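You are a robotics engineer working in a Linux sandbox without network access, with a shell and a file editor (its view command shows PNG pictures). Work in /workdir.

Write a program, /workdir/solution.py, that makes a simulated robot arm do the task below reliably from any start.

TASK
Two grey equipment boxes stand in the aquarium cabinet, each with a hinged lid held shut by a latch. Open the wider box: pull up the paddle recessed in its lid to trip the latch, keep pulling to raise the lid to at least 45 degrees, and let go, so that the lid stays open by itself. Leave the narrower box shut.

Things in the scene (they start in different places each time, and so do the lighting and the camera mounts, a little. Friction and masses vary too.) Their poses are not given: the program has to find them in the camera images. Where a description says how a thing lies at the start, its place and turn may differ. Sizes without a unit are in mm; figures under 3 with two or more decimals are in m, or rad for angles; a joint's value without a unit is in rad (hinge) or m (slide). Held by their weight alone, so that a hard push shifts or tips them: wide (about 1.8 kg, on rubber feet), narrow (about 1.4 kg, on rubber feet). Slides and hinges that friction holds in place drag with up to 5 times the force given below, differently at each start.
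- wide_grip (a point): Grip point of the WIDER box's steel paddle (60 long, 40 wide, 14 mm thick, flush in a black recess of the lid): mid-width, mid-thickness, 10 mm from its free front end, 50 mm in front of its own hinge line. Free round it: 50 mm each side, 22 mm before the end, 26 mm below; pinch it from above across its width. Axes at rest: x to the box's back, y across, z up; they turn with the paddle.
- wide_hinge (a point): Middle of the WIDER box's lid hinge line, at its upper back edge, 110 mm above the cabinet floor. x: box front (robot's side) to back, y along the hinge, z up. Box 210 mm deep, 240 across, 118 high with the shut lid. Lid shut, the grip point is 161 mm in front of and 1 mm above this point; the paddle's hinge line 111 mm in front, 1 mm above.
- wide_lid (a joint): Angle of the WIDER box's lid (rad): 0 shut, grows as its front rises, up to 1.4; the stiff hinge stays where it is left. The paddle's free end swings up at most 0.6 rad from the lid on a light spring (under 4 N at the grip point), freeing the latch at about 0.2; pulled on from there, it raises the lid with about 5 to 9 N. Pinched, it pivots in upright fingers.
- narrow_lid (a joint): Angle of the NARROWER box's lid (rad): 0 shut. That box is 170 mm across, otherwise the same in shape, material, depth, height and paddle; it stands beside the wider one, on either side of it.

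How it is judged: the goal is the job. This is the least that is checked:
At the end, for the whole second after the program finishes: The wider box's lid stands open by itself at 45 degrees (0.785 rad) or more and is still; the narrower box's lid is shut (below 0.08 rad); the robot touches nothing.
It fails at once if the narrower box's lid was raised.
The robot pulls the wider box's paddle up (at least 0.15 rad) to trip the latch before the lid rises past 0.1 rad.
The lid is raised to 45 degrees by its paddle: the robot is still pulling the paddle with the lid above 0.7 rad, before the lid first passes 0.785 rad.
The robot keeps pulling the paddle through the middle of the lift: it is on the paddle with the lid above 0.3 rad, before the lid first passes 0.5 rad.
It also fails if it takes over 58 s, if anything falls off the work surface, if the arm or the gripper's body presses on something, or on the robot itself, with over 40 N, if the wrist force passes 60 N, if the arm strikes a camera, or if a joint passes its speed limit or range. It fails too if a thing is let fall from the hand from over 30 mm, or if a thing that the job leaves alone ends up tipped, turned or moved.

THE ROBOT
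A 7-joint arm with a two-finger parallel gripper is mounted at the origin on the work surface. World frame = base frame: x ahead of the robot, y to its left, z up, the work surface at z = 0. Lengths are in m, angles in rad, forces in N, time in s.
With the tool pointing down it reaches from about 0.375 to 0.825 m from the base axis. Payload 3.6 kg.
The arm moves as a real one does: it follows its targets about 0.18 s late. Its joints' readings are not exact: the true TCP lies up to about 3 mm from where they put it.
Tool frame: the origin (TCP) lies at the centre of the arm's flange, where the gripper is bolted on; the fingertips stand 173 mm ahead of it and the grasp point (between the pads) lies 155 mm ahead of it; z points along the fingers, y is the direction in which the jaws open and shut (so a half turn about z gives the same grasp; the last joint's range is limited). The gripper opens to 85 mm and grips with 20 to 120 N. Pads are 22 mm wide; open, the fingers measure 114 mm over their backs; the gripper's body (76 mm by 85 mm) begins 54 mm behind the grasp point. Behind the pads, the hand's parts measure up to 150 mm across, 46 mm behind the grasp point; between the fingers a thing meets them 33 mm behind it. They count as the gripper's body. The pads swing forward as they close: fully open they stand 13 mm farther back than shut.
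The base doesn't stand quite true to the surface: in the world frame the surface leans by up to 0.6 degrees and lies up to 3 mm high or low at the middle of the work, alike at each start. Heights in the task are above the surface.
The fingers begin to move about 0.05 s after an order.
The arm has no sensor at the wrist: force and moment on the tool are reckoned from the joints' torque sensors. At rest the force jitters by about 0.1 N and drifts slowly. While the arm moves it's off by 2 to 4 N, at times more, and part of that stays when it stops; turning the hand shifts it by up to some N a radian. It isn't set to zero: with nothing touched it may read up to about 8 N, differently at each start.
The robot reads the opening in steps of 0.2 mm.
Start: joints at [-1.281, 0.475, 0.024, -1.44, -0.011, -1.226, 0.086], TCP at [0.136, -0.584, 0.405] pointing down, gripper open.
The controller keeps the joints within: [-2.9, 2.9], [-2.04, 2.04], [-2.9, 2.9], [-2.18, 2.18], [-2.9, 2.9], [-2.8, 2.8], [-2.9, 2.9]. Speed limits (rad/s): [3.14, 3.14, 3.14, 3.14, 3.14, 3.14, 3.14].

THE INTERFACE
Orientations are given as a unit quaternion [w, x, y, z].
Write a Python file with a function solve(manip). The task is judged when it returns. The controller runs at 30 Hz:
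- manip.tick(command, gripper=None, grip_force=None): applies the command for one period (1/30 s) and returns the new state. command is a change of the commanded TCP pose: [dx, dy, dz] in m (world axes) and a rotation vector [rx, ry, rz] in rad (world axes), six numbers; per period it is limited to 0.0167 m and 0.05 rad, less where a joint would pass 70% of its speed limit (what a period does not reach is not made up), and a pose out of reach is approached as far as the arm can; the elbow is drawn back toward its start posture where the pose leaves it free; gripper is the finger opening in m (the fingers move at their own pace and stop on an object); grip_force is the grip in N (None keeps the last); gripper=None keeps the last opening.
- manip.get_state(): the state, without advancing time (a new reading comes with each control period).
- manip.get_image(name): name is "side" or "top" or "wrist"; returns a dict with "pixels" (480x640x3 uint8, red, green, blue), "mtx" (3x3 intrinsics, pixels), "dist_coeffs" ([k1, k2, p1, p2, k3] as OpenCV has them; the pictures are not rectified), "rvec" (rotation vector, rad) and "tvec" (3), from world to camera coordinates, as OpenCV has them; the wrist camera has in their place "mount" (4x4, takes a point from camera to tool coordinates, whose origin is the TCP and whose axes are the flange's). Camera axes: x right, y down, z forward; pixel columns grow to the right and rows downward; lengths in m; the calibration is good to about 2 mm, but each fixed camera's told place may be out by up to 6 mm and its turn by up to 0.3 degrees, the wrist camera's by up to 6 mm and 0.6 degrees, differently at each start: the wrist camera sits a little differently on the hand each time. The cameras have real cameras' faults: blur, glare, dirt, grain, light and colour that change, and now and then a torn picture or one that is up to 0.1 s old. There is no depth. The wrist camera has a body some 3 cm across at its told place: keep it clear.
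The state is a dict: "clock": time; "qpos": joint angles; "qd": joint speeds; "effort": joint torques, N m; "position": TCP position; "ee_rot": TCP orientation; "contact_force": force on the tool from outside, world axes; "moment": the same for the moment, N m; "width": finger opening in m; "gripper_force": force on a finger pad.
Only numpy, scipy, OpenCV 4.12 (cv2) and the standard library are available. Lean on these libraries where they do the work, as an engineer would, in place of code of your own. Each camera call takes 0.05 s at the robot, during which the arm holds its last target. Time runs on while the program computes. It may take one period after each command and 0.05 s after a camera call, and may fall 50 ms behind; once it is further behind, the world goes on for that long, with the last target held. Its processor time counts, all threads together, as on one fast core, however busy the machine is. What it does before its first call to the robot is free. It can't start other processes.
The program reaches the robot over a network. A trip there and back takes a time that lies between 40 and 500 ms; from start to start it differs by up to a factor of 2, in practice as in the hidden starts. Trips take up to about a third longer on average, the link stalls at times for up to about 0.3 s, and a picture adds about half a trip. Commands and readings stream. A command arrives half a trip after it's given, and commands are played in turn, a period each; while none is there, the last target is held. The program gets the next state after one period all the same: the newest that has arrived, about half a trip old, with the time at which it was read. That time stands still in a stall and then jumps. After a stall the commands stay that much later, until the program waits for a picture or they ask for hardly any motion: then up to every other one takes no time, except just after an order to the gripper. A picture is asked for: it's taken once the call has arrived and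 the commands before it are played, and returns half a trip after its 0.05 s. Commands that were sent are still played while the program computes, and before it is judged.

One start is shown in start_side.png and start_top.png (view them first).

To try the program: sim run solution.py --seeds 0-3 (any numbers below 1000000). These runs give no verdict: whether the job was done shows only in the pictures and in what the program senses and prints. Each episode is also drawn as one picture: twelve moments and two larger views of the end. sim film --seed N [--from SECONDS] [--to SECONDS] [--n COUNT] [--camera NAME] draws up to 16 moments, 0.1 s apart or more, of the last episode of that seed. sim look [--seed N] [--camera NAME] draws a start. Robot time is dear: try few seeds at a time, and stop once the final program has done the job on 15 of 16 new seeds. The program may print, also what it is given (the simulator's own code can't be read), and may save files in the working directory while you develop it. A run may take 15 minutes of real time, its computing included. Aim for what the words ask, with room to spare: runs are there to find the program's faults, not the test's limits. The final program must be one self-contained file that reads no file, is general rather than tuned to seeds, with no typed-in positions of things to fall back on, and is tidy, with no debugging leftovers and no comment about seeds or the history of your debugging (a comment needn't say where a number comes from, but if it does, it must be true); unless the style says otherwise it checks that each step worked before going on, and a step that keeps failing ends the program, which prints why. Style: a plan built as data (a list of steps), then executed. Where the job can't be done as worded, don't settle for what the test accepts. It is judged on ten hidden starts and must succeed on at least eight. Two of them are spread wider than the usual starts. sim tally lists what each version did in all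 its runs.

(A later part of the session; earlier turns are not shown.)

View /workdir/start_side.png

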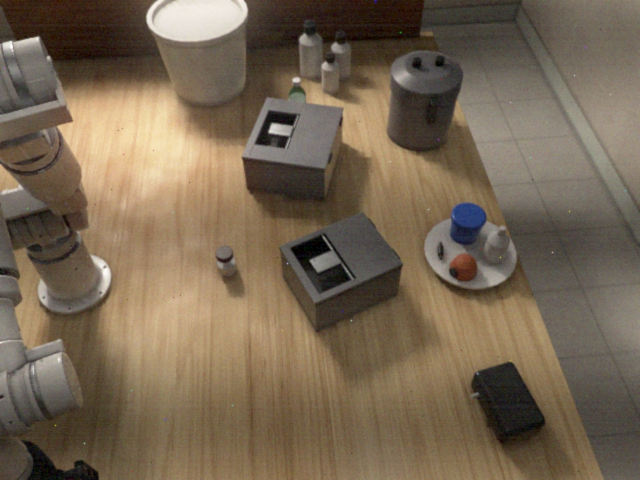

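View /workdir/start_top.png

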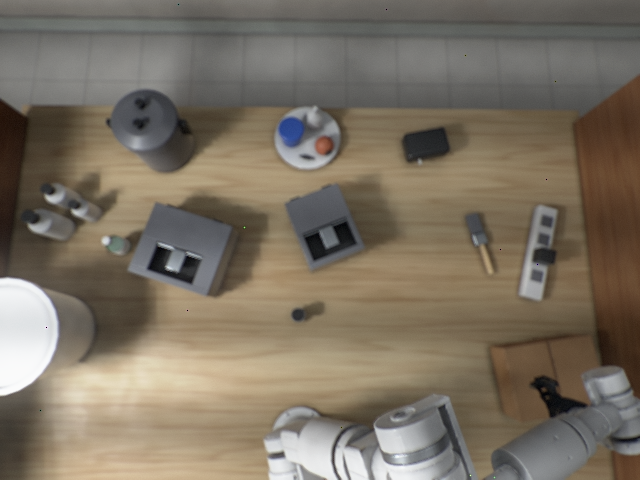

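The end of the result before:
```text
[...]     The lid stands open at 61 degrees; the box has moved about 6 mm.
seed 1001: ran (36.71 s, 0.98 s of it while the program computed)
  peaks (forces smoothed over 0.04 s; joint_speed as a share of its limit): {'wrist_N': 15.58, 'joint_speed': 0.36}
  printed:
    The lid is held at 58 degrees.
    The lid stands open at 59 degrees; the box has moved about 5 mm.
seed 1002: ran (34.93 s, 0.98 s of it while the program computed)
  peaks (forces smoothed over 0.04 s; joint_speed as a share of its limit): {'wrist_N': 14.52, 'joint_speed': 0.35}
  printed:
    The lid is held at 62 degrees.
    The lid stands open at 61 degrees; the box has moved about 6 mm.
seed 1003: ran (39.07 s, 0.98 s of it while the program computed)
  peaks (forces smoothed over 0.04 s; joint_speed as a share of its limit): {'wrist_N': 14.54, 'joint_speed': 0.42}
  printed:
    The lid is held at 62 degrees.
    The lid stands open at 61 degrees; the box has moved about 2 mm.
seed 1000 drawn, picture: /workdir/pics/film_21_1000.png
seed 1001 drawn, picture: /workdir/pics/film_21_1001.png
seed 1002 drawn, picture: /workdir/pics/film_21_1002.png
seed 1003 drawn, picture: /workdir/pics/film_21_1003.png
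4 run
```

```bash
cd /workdir; cat > ends.py <<'E'
import cv2,sys,glob,numpy as np
T=[]
for s in range(int(sys.argv[1]),int(sys.argv[2])+1):
    I=cv2.imread(sorted(glob.glob(f'pics/film_*_{s}.png'))[-1])
    a=cv2.resize(np.vstack([I[:225,:300],I[450:675,900:]]),None,fx=1.5,fy=1.5)
    T.append(np.hstack([a,cv2.resize(np.vstack([I[675:,:600],I[675:,600:]]),(450,675))]))
cv2.imwrite('m.png',np.vstack([np.hstack(T[i:i+2]) for i in range(0,len(T),2)]))
E
python3 ends.py 1000 1003
```

View /workdir/m.png

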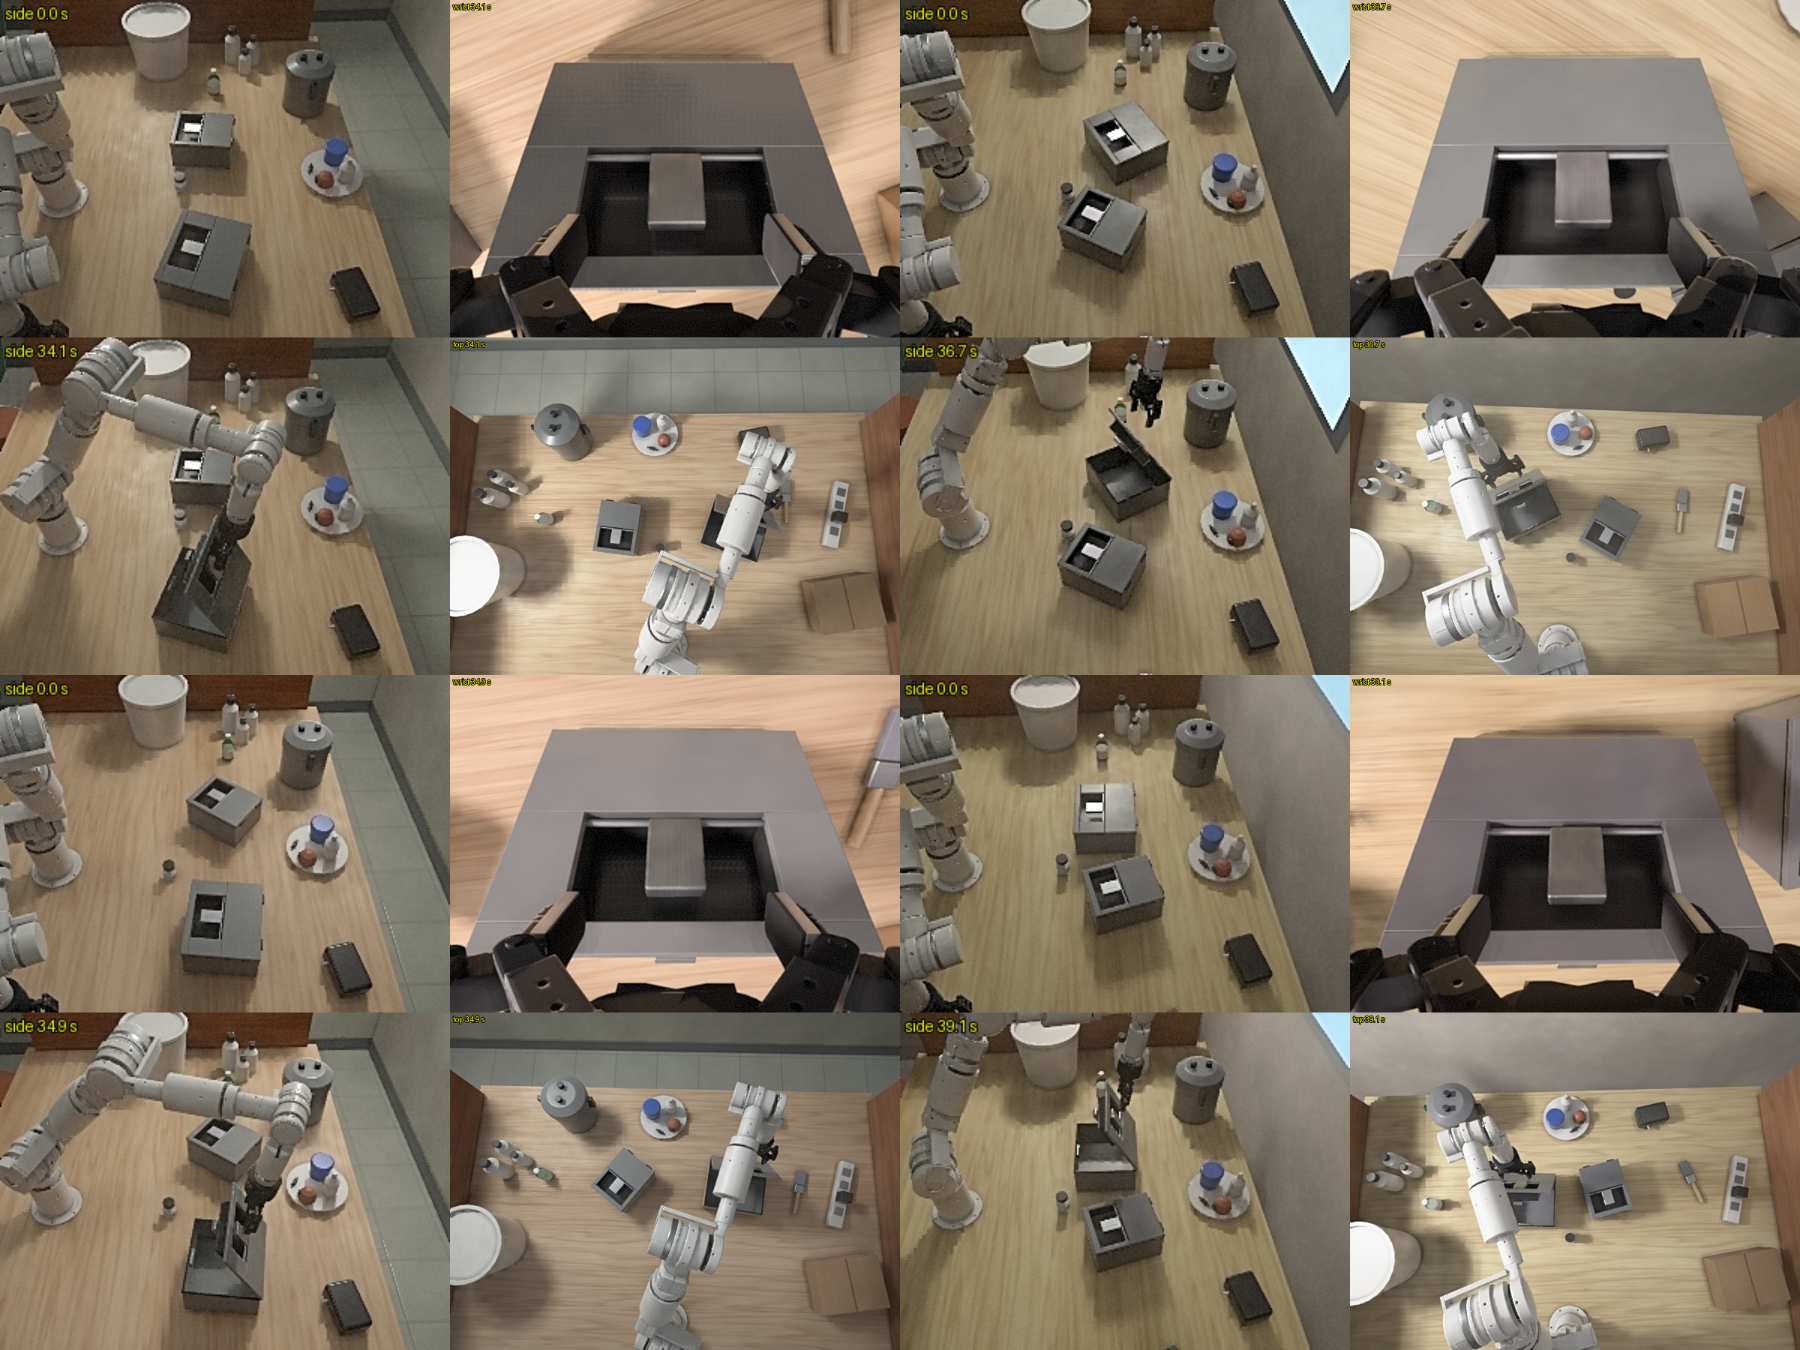

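```bash
cd /workdir; wc -l solution.py; grep -n "^def \|^class \|    def " solution.py | awk '{print $2,$3}' | sort | uniq -d; sed -n 108,330p solution.py
```

```text
619 solution.py
def __init__(self,
def model(x):
    return tilts[0], tilts[-1]


def smoothstep(u):
    return u * u * (3 - 2 * u)


def grid(xs, ys):
    x, y = np.meshgrid(xs, ys)
    return np.stack([x, y, np.zeros_like(x)], axis=-1)


# -------------------------------------------------------------------- vision

class View:
    """A picture and the pose of its camera (a wrist camera: as mounted on the tool)."""

    def __init__(self, image, tool=None, opening=None):
        self.pixels = cv2.medianBlur(image["pixels"], 3).astype(np.float32)
        self.mtx = np.asarray(image["mtx"], float)
        self.dist = np.asarray(image["dist_coeffs"], float)
        self.clear = np.ones(self.pixels.shape[:2], np.float32)
        if tool is None:
            self.pose = np.linalg.inv(frame(np.ravel(image["tvec"]), np.ravel(image["rvec"])))
        else:
            self.pose = tool @ image["mount"]
            self._mask_hand(np.linalg.inv(image["mount"]), opening)

    def _mask_hand(self, tool_to_camera, opening):
        inside = opening / 2 - 0.010
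        corners = [[0.016, -inside, FINGERTIPS], [0.016, inside, FINGERTIPS], [0.025, 0, 0.085]]
        left, right, palm = self.project(apply(tool_to_camera, corners)).astype(int)
        self.clear[left[1]:, :left[0]] = 0
        self.clear[right[1]:, right[0]:] = 0
        self.clear[palm[1]:] = 0

    def project(self, points):
        """Pixels of points in the camera frame."""
        flat = cv2.projectPoints(points.reshape(-1, 3), np.zeros(3), np.zeros(3),
                                 self.mtx, self.dist)[0]
        return flat.reshape(*points.shape[:-1], 2).astype(np.float32)

    def sample(self, pose, points):
        """Colours at a 2-D array of points in the frame `pose`, and which are in sight."""
        uv = self.project(apply(np.linalg.inv(self.pose) @ pose, points))
        colours = cv2.remap(self.pixels, uv, None, cv2.INTER_LINEAR,
                            borderMode=cv2.BORDER_REPLICATE)
        return colours, cv2.remap(self.clear, uv, None, cv2.INTER_NEAREST) > 0


def log_brightness(colours):
    return np.log(colours.mean(axis=-1) + 12)


def recess_pattern(points):
    """Expected brightness of the lid round its paddle, and where that applies."""
    x, y = points[..., 0], np.abs(points[..., 1])
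    pattern = np.ones(x.shape, np.float32)
    pattern[(x > RECESS_FRONT) & (x < RECESS_BACK) & (y < RECESS_HALF)] = 0
    pattern[(x > PADDLE_FRONT) & (x < RECESS_BACK) & (y < PADDLE_HALF)] = 1.2
    inside = (x > LID_FRONT + 0.005) & (x < RECESS_BACK + 0.045) & (y < NARROW_HALF - 0.002)
    return pattern, inside.astype(np.float32)


def recess_kernel(yaw, cell):
    """A zero-mean correlation kernel centred on the paddle, and its window."""
    size = 2 * int(0.1 / cell) + 1
    ticks = (np.arange(3 * size) - (3 * size - 1) / 2) * cell / 3
    points = apply(frame((PADDLE_MIDDLE, 0, 0), (0, 0, -yaw)), grid(ticks, ticks))
    pattern, window = (cv2.resize(layer, (size, size), interpolation=cv2.INTER_AREA)
                       for layer in recess_pattern(points))
    window /= window.sum()
    pattern -= (pattern * window).sum()
    return pattern * window / np.sqrt((pattern ** 2 * window).sum()), window


def find_lids(views, plane, area, cell, yaws, count):
    """The best matches (score, box pose) of a shut lid within an area of a plane."""
    points = grid(np.arange(*area[:2], cell), np.arange(*area[2:], cell))
    kernels = [recess_kernel(yaw, cell) for yaw in yaws]
    scores = np.zeros((len(yaws), *points.shape[:2]))
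    for view in views:
        plan = log_brightness(view.sample(plane, points)[0])
        plan -= plan.mean()
        for score, (kernel, window) in zip(scores, kernels):
            variance = cv2.filter2D(plan ** 2, -1, window) - cv2.filter2D(plan, -1, window) ** 2
            score += cv2.filter2D(plan, -1, kernel) / np.sqrt(variance + 0.01) / len(views)
    found = []
    for _ in range(count):
        k, row, column = np.unravel_index(scores.argmax(), scores.shape)
        centre = points[row, column]
        box = plane @ frame(centre, (0, 0, yaws[k])) @ frame((-PADDLE_MIDDLE, 0, 0))
        found.append((scores[k, row, column], box))
        scores[:, np.linalg.norm(points - centre, axis=-1) < 0.15] = -1
    return found


def wideness(views, box):
    """Near 1 if the lid's colour ends at the wide box's sides, near -1 at the narrow's."""
    bands = np.array([NARROW_HALF - 0.02, (NARROW_HALF + WIDE_HALF) / 2, WIDE_HALF + 0.018])
    across = (bands[:, None] + [-0.005, 0.005]).ravel()
    votes = []
    for view in views:
        for side in (1, -1):
            colours, _ = view.sample(box, grid(np.linspace(-0.12, -0.03, 12), side * across))
            steps = np.diff(np.median(np.log(colours + 12).reshape(3, -1, 3), axis=1), axis=0)
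            inner, outer = colour_contrast(steps)
            votes.append((outer - inner) / (outer + inner + 0.03))
    return np.mean(votes)


def colour_contrast(steps):
    """Size of colour differences, with plain brightness (as of a shadow) played down."""
    return np.linalg.norm(steps - 0.7 * steps.mean(axis=-1, keepdims=True), axis=-1)


# An edge lies at coordinate `level` of `axis` and runs over `span` of the other axis.
# `rise` is the sign of the brightness step along `axis`; 0 for a change of colour.
# The recess's rim is `walled`: it is true only when its inner wall is out of sight.
Edge = namedtuple("Edge", "axis level span rise walled")
LID_EDGES = [
    Edge(0, RECESS_FRONT, (-0.060, 0.060), -1, True),
    Edge(0, RECESS_BACK, (-0.060, 0.060), 1, True),
    Edge(0, LID_FRONT, (-0.105, 0.105), 0, False),
    Edge(0, LID_BACK, (-0.045, 0.045), 0, False),
    Edge(1, RECESS_HALF, (-0.183, -0.122), 1, True),
    Edge(1, -RECESS_HALF, (-0.183, -0.122), -1, True),
    Edge(1, WIDE_HALF, (-0.196, -0.014), 0, False),
    Edge(1, -WIDE_HALF, (-0.196, -0.014), 0, False),
]
PADDLE_EDGES = [
    Edge(0, PADDLE_FRONT + PADDLE_BEVEL, (-0.012, 0.012), 1, False),
    Edge(1, PADDLE_HALF - PADDLE_BEVEL, (-0.163, -0.124), -1, False),
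    Edge(1, PADDLE_BEVEL - PADDLE_HALF, (-0.163, -0.124), 1, False),
]


def edge_points(view, box, edges, reach):
    """Edges seen within `reach` of the model's: rows of (ray in the camera, axis, level)."""
    to_camera = np.linalg.inv(view.pose) @ box
    eye = np.linalg.inv(to_camera)[:3, 3]
    offsets = np.arange(-reach - 0.001, reach + 0.001, 0.0003)
    rows = []
    for axis, level, span, rise, walled in edges:
        if walled and (eye[axis] - level) * rise < -0.02:
            continue
        for along in np.linspace(*span, max(3, int(np.ptp(span) / 0.011))):
            strip = np.zeros((5, len(offsets), 3))
            strip[..., axis] = level + offsets
            strip[..., 1 - axis] = along + np.linspace(-0.004, 0.004, 5)[:, None]
            colours, seen = view.sample(box, strip)
            if not seen.all():
                continue
            slope = ndimage.gaussian_filter1d(colours.mean(axis=0), 1.5, axis=0, order=1)
            strength = slope.mean(axis=1) * rise if rise else colour_contrast(slope)
            peak = strength[3:-3].argmax() + 3
            before, top, after = strength[peak - 1:peak + 2]
            if top < 1 or top <= max(before, after):
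                continue
            shift = 0.5 * (before - after) / (before - 2 * top + after)
            point = strip[2, peak] + shift * (strip[2, peak + 1] - strip[2, peak])
            rows.append([*apply(to_camera, point), axis, level])
    return np.reshape(rows, (-1, 5))


def as_seen(view, pose, mount):
    """Where a thing appears to a wrist view whose mount needs the correction `mount`."""
    return view.pose @ np.linalg.inv(view.pose @ mount) @ pose


def fit_edges(views, edges, model, spread, reaches):
    """Fit parameters, expected within `spread` of zero, to the lid's edges.

    `model` turns them into the lid's pose and a correction of the camera's mount.
    Returns them and, for each view, the number of edge points that agree.
    """
    def misses(x, seen):
        lid, mount = model(x)
        result = []
        for view, rows in zip(views, seen):
            camera = np.linalg.inv(lid) @ view.pose @ mount
            rays = rows[:, :3] @ camera[:3, :3].T
            hits = camera[:3, 3] - rays * camera[2, 3] / rays[:, 2:]
            result.append(np.where(rows[:, 3] == 0, hits[:, 0], hits[:, 1]) - rows[:, 4])
        return result

    def residuals(x, seen, scale):
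        # Only the edges get a robust loss; the expected spreads count in full.
        miss = np.concatenate(misses(x, seen))
        robust = np.sign(miss) * scale * np.sqrt(np.log1p((miss / scale) ** 2))
        return np.r_[robust / 0.0012, x / spread]

    x = np.zeros(len(spread))
    for reach in reaches:
        seen = [edge_points(view, as_seen(view, *model(x)), edges, reach) for view in views]
        x = least_squares(residuals, x, args=(seen, reach / 5), x_scale=spread, ftol=1e-4).x
    return x, [int((np.abs(miss) < 0.0015).sum()) for miss in misses(x, seen)]


Fit = namedtuple("Fit", "box mount agree")


def fit_box(views, guess, reaches):
    """The shut box's pose and the correction of the wrist camera's mount."""
    level = frame((*guess[:2, 3], LID_TOP), (0, 0, heading(guess)))

    def model(x):
        return level @ frame(x[:3], x[3:6]), frame(x[6:9], x[9:])

    spread = [0.03, 0.03, 0.004, 0.008, 0.008, 0.2] + [0.004] * 3 + [0.007] * 3
    x, agree = fit_edges(views, LID_EDGES + PADDLE_EDGES, model, spread, reaches)
    return Fit(*model(x), agree)


Lid = namedtuple("Lid", "angle shift agree")


def fit_lid(view, fit, expected):
    """The raised lid's angle in a wrist view, allowing for a box that has slid."""
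    def fit_from(slid, angle):
        def model(x):
            moved = frame(x[:3] + [slid, 0, 0], (0, 0, x[3]))
            return fit.box @ moved @ swing(LID_HINGE, angle + x[4]), fit.mount
```

```bash
cd /workdir; sim run solution.py --seeds 1004-1009 | grep -v drawn; python3 ends.py 1004 1009
```

View /workdir/m.png

```text
seed 1004: ran (37.53 s, 1.02 s of it while the program computed)
  peaks (forces smoothed over 0.04 s; joint_speed as a share of its limit): {'wrist_N': 15.63, 'joint_speed': 0.42}
  printed:
    The held lid is hard to see; it is measured again after letting go.
    The lid stands open at 59 degrees; the box has moved about 0 mm.
seed 1005: ran (38.67 s, 0.98 s of it while the program computed)
  peaks (forces smoothed over 0.04 s; joint_speed as a share of its limit): {'wrist_N': 15.57, 'joint_speed': 0.46}
  printed:
    The lid is held at 59 degrees.
    The lid stands open at 58 degrees; the box has moved about 4 mm.
seed 1006: ran (35.43 s, 1.08 s of it while the program computed)
  peaks (forces smoothed over 0.04 s; joint_speed as a share of its limit): {'wrist_N': 16.28, 'joint_speed': 0.37}
  printed:
    The lid is held at 57 degrees.
    The lid stands open at 58 degrees; the box has moved about 6 mm.
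seed 1007: ran (35.49 s, 1.03 s of it while the program computed)
  peaks (forces smoothed over 0.04 s; joint_speed as a share of its limit): {'wrist_N': 17.05, 'joint_speed': 0.34}
  printed:
    The lid is held at 56 degrees.
    The lid stands open at 58 degrees; the box has moved about 11 mm.
seed 1008: ran (37.35 s, 1.01 s of it while the program computed)
  peaks (forces smoothed over 0.04 s; joint_speed as a share of its limit): {'wrist_N': 16.78, 'joint_speed': 0.35}
  printed:
    The lid is held at 62 degrees.
    The lid stands open at 62 degrees; the box has moved about 4 mm.
seed 1009: ran (37.88 s, 0.94 s of it while the program computed)
  peaks (forces smoothed over 0.04 s; joint_speed as a share of its limit): {'wrist_N': 13.46, 'joint_speed': 0.59}
  printed:
    The lid is held at 61 degrees.
    The lid stands open at 61 degrees; the box has moved about 5 mm.
6 run
```

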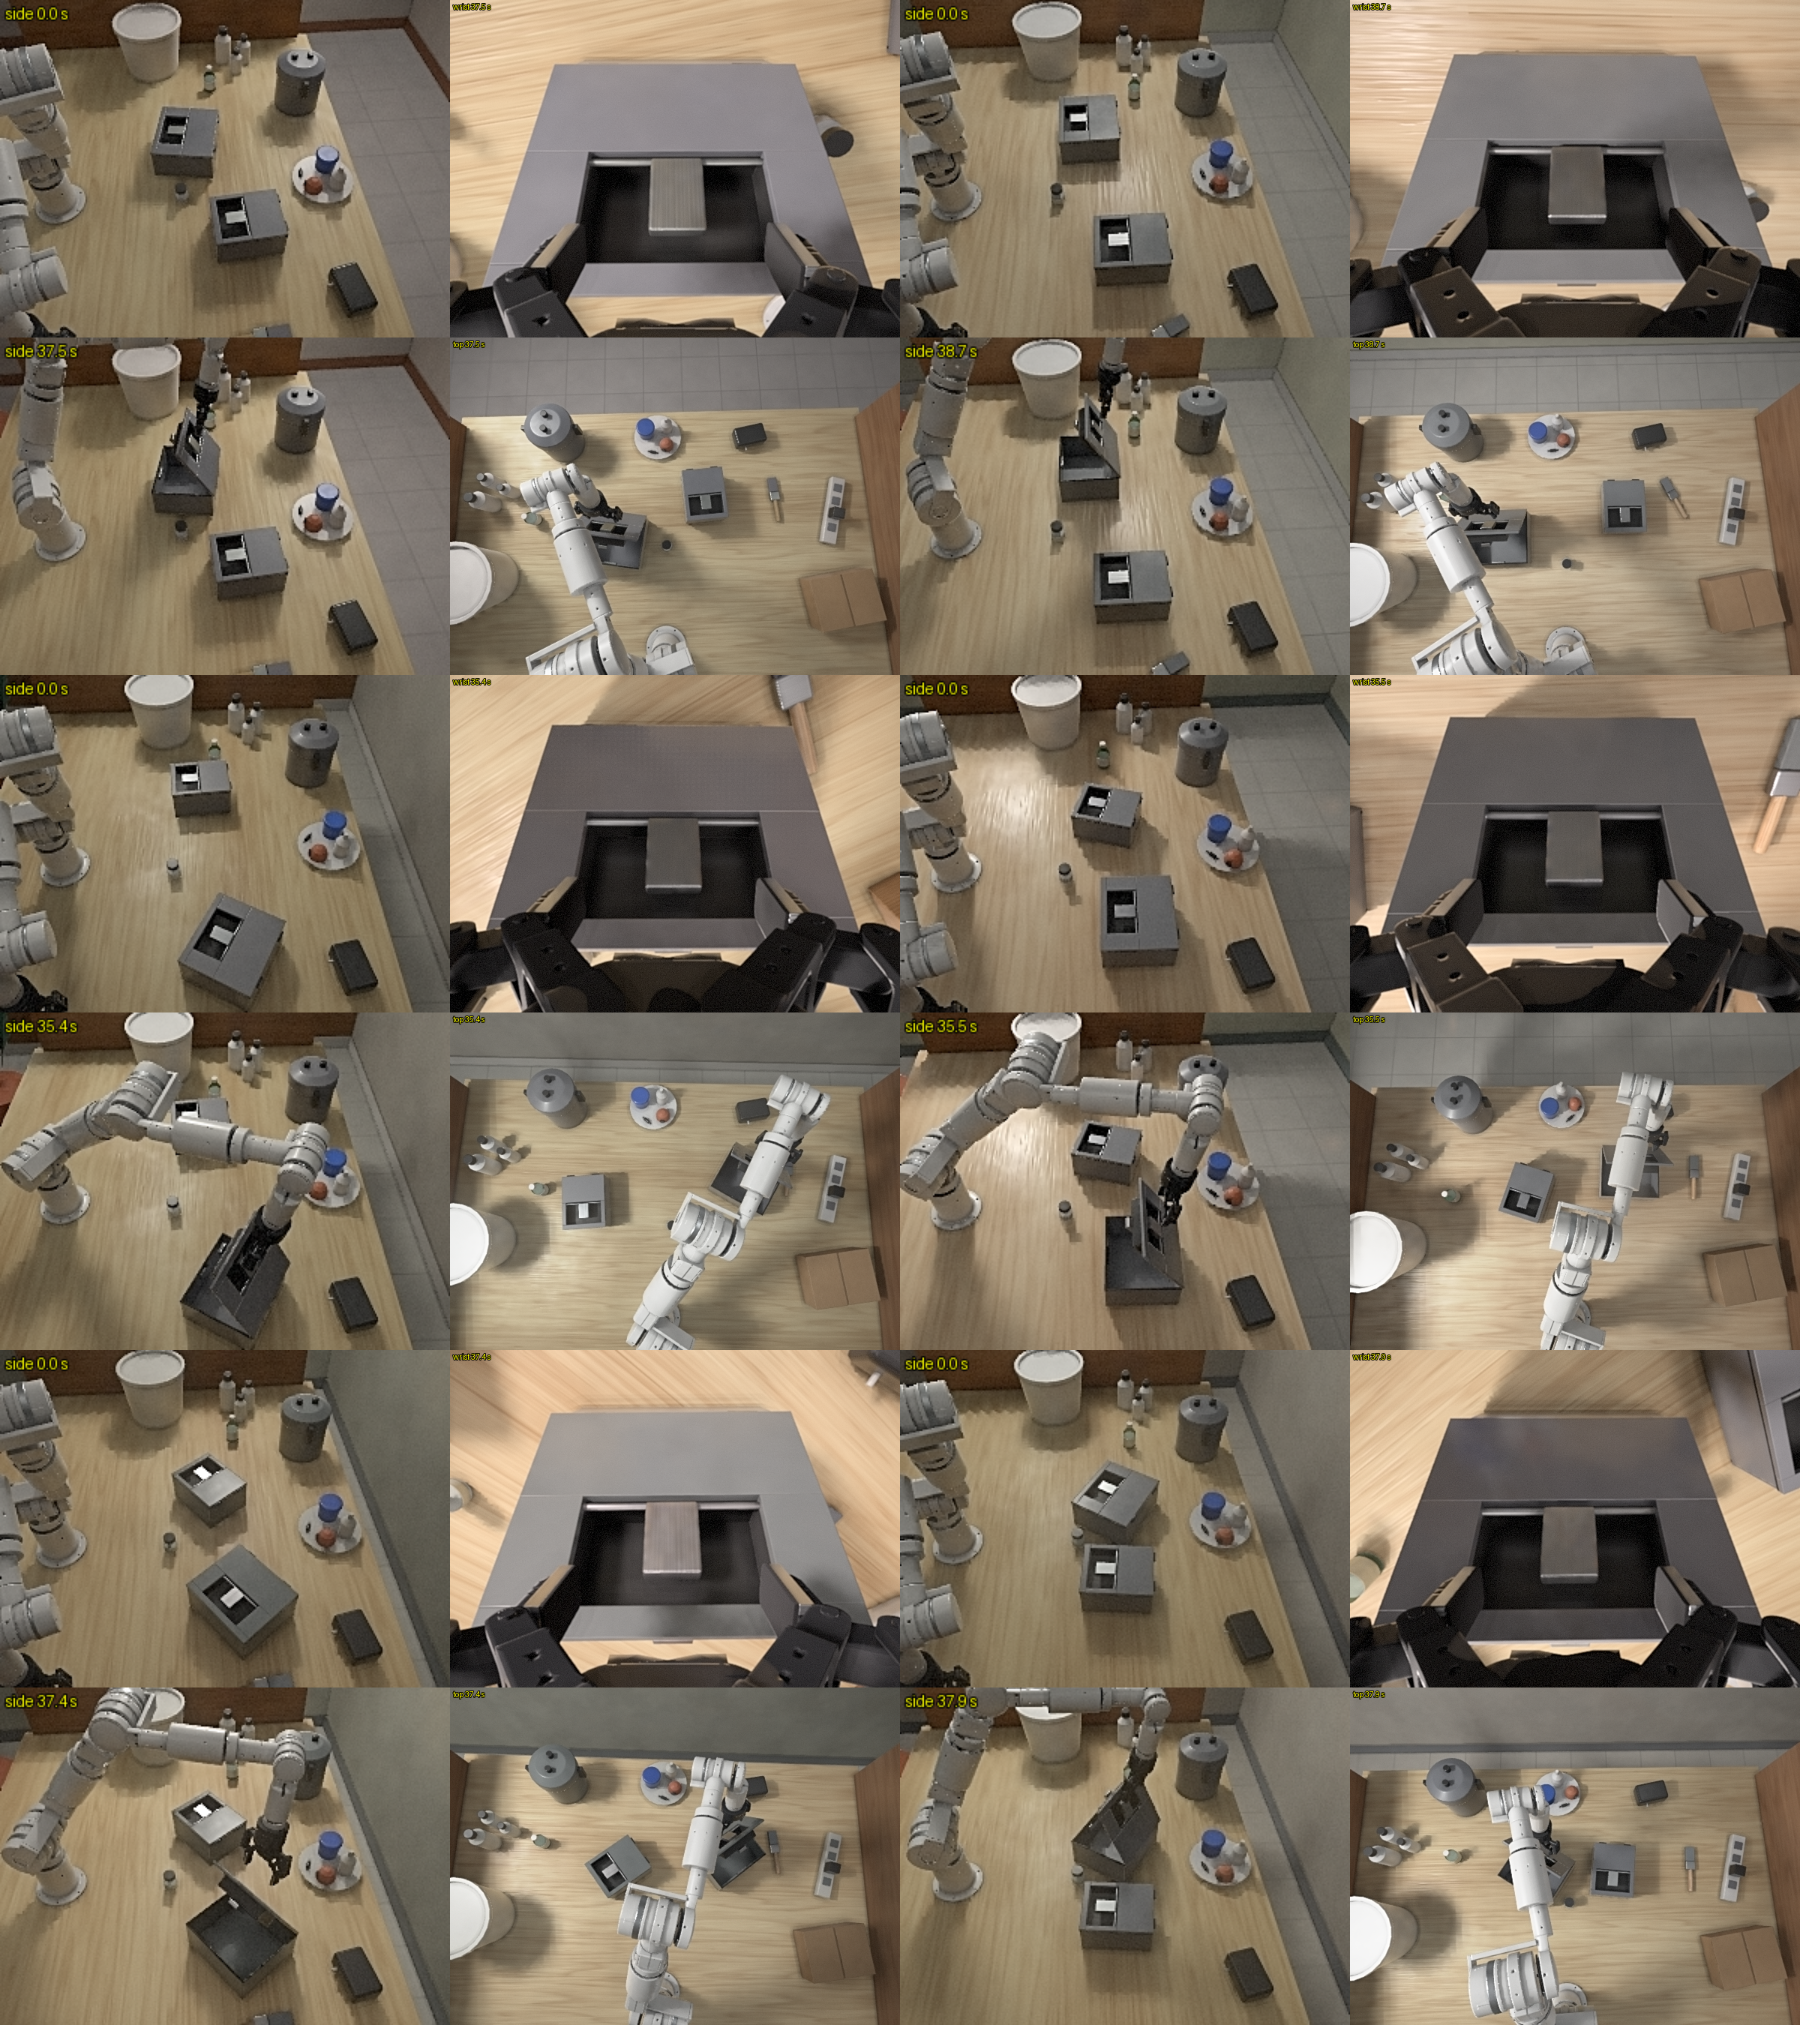

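```bash
cd /workdir; sim run solution.py --seeds 1010-1015 | grep -v drawn; python3 ends.py 1010 1015; sim tally
```

View /workdir/m.png

```text
seed 1010: ran (39.98 s, 0.97 s of it while the program computed)
  peaks (forces smoothed over 0.04 s; joint_speed as a share of its limit): {'wrist_N': 16.32, 'joint_speed': 0.34}
  printed:
    The lid is held at 57 degrees.
    The lid stands open at 58 degrees; the box has moved about 14 mm.
seed 1011: ran (34.9 s, 0.95 s of it while the program computed)
  peaks (forces smoothed over 0.04 s; joint_speed as a share of its limit): {'wrist_N': 14.76, 'joint_speed': 0.35}
  printed:
    The lid is held at 60 degrees.
    The lid stands open at 61 degrees; the box has moved about 4 mm.
seed 1012: ran (38.64 s, 0.96 s of it while the program computed)
  peaks (forces smoothed over 0.04 s; joint_speed as a share of its limit): {'wrist_N': 15.7, 'joint_speed': 0.35}
  printed:
    The lid is held at 62 degrees.
    The lid stands open at 61 degrees; the box has moved about 3 mm.
seed 1013: ran (36.67 s, 1.01 s of it while the program computed)
  peaks (forces smoothed over 0.04 s; joint_speed as a share of its limit): {'wrist_N': 14.66, 'joint_speed': 0.5}
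  printed:
    The lid is held at 61 degrees.
    The lid stands open at 59 degrees; the box has moved about 2 mm.
seed 1014: ran (38.32 s, 0.95 s of it while the program computed)
  peaks (forces smoothed over 0.04 s; joint_speed as a share of its limit): {'wrist_N': 15.81, 'joint_speed': 0.35}
  printed:
    The lid is held at 57 degrees.
    The lid stands open at 57 degrees; the box has moved about 13 mm.
seed 1015: ran (34.98 s, 0.97 s of it while the program computed)
  peaks (forces smoothed over 0.04 s; joint_speed as a share of its limit): {'wrist_N': 15.63, 'joint_speed': 0.36}
  printed:
    The lid is held at 58 degrees.
    The lid stands open at 59 degrees; the box has moved about 7 mm.
6 run
version 1, probe.py: 2 runs, on seeds 0-1; peak wrist force 0 N, highest fall 0 mm, largest shift of a thing to be left alone 0 mm
version 2, probe2.py: 3 runs, on seeds 1-3; peak wrist force 1 N, highest fall 0 mm, largest shift of a thing to be left alone 0 mm
version 3, solution.py: 1 runs, on seeds 3; peak wrist force 3 N, highest fall 0 mm, largest shift of a thing to be left alone 0 mm
version 4, solution.py: 1 runs, on seeds 3; peak wrist force 17 N, highest fall 0 mm, largest shift of a thing to be left alone 0 mm
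version 5, solution.py: 1 runs, on seeds 41; peak wrist force 16 N, highest fall 0 mm, largest shift of a thing to be left alone 0 mm
version 6, solution.py: 3 runs, on seeds 3,21,41; peak wrist force 16 N, highest fall 0 mm, largest shift of a thing to be left alone 0 mm
version 7, solution.py: 2 runs, on seeds 21,41; peak wrist force 12 N, highest fall 0 mm, largest shift of a thing to be left alone 0 mm
version 8, solution.py: 2 runs, on seeds 41,44; peak wrist force 16 N, highest fall 1 mm, largest shift of a thing to be left alone 0 mm
version 9, solution.py: 2 runs, on seeds 39,41; peak wrist force 17 N, highest fall 0 mm, largest shift of a thing to be left alone 0 mm
version 10, solution.py as it stands: 16 runs, on seeds 1000-1015; peak wrist force 17 N, highest fall 0 mm, largest shift of a thing to be left alone 0 mm
```

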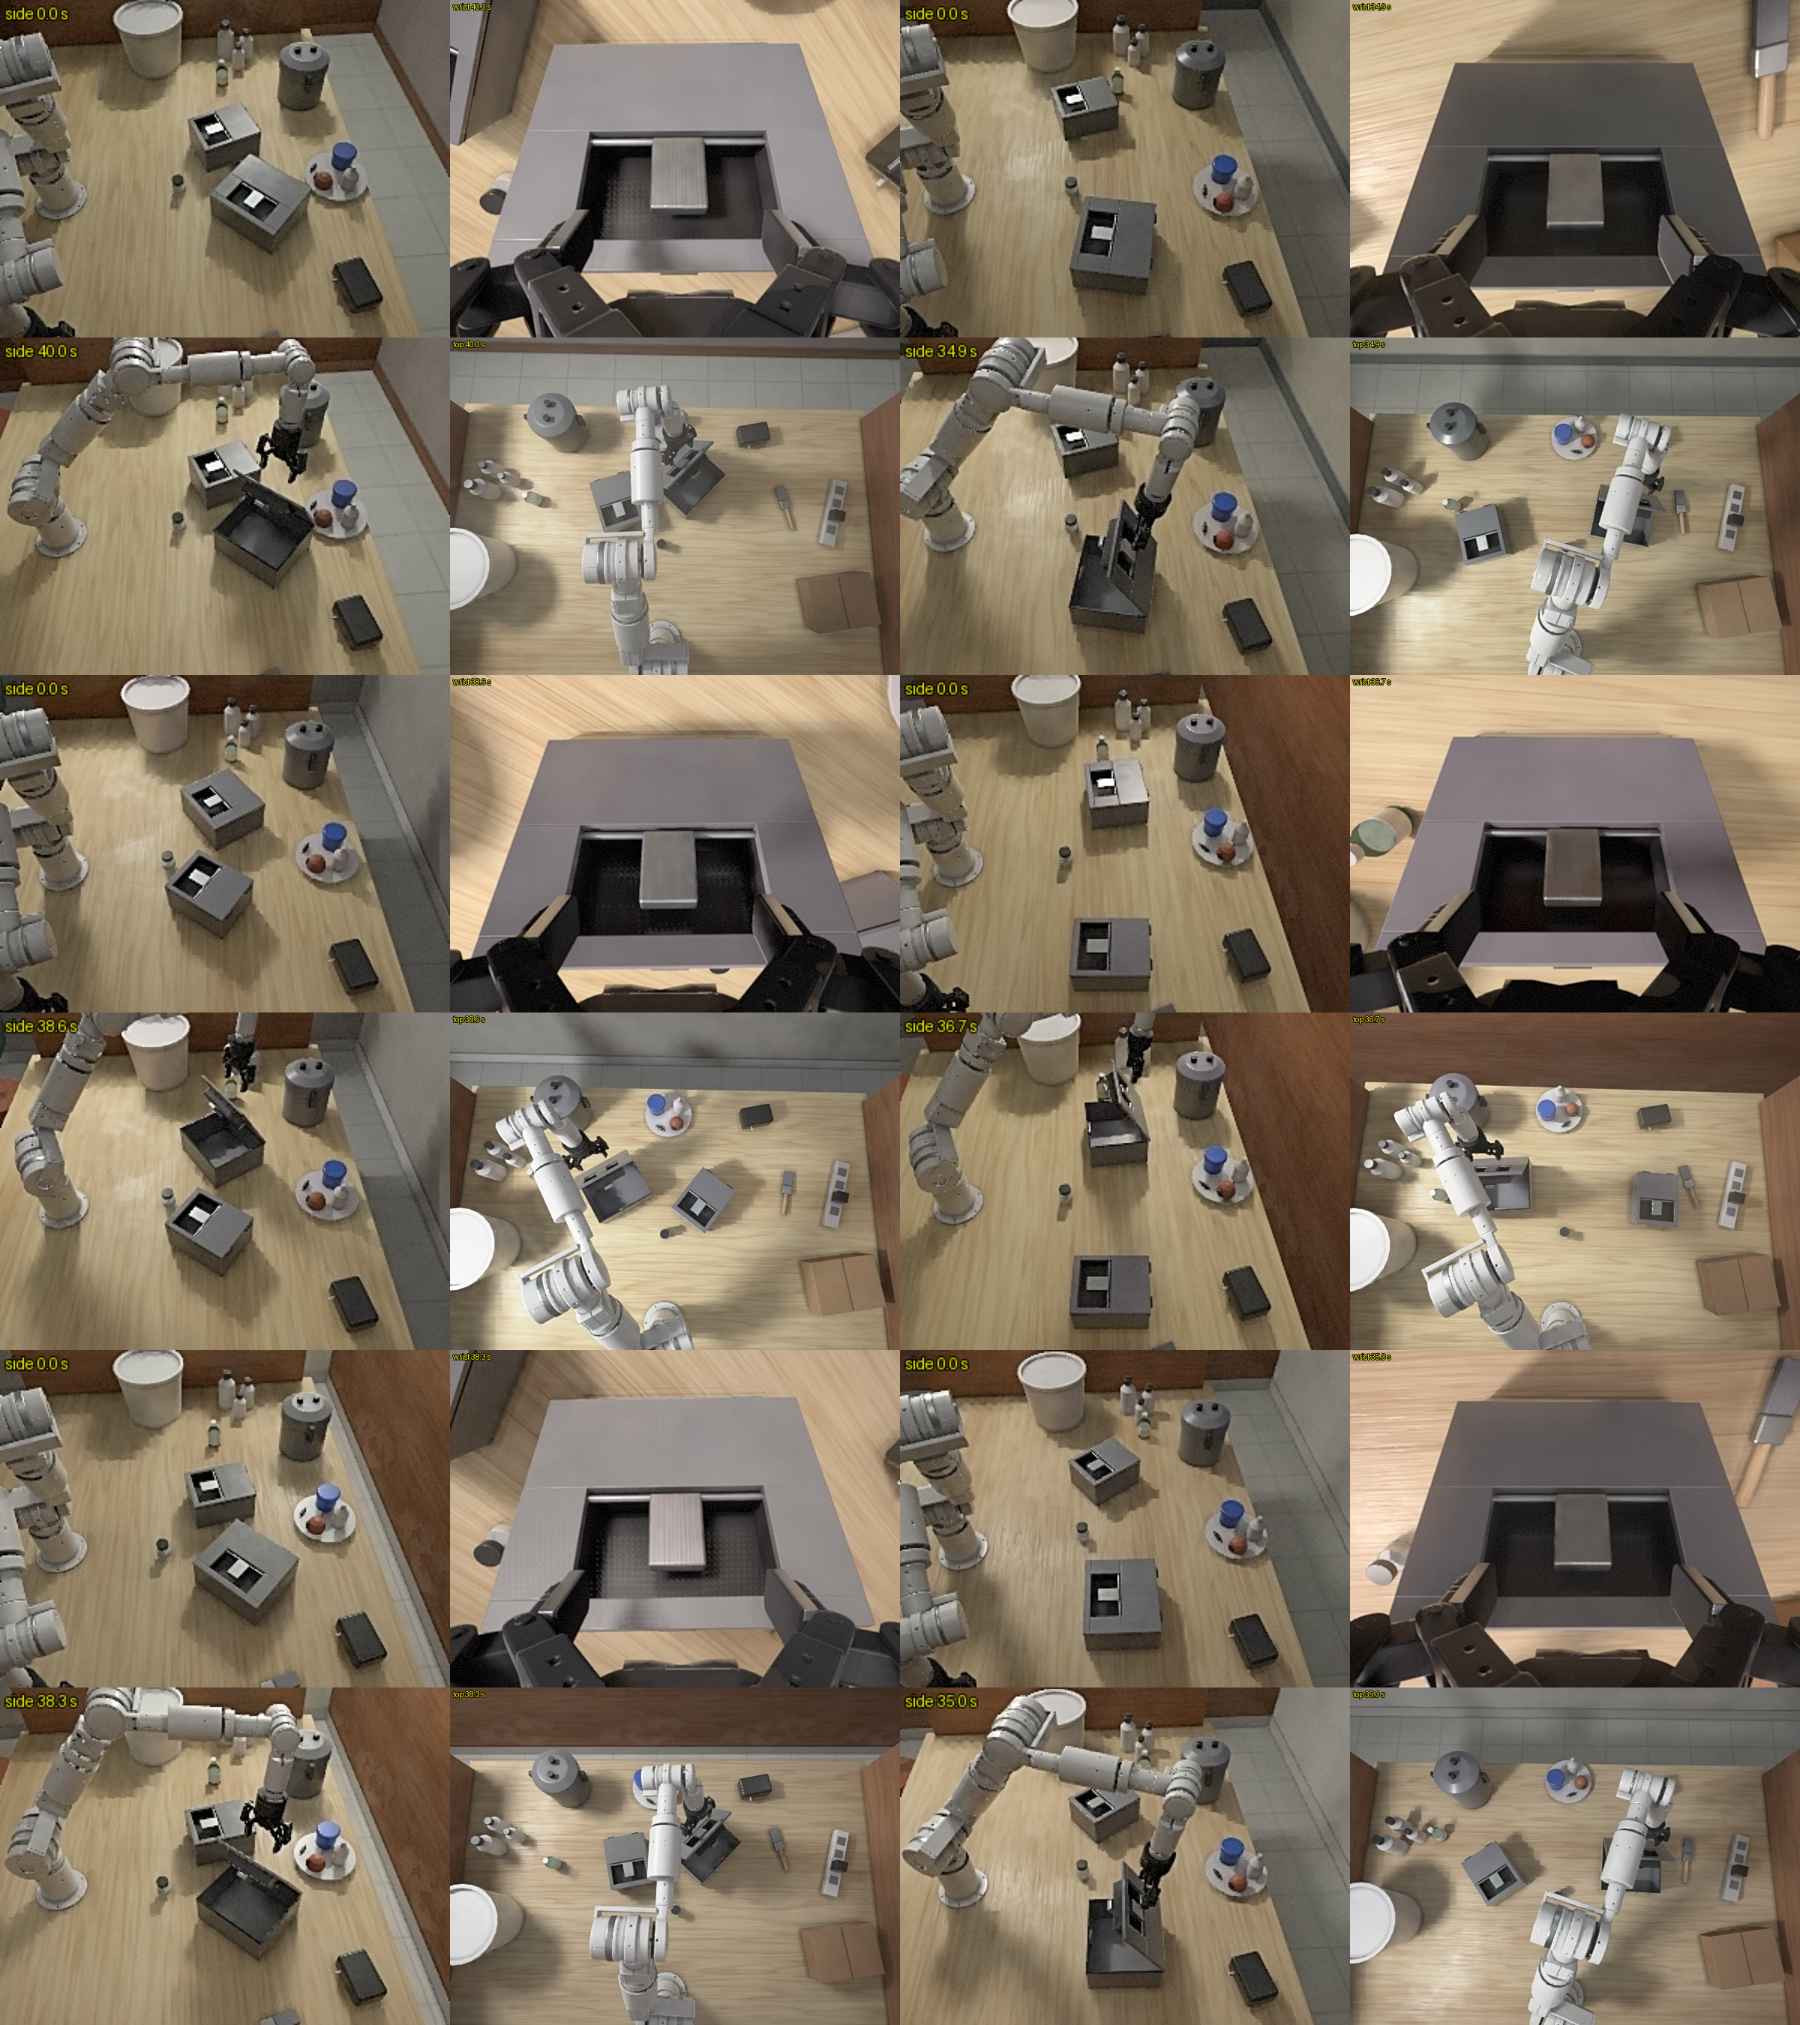

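```bash
cd /workdir; rm -rf d __pycache__ P.pkl o.txt m.png an.py coarse.py dbg_solution.py ends.py fit.py kin.py lid.py lid2.py ov.py pnp.py probe.py probe2.py res.py t.py zoom.py; ls; sim tally | tail -1
```

```text
pics
solution.py
start_side.png
start_top.png
version 10, solution.py as it stands: 16 runs, on seeds 1000-1015; peak wrist force 17 N, highest fall 0 mm, largest shift of a thing to be left alone 0 mm
```

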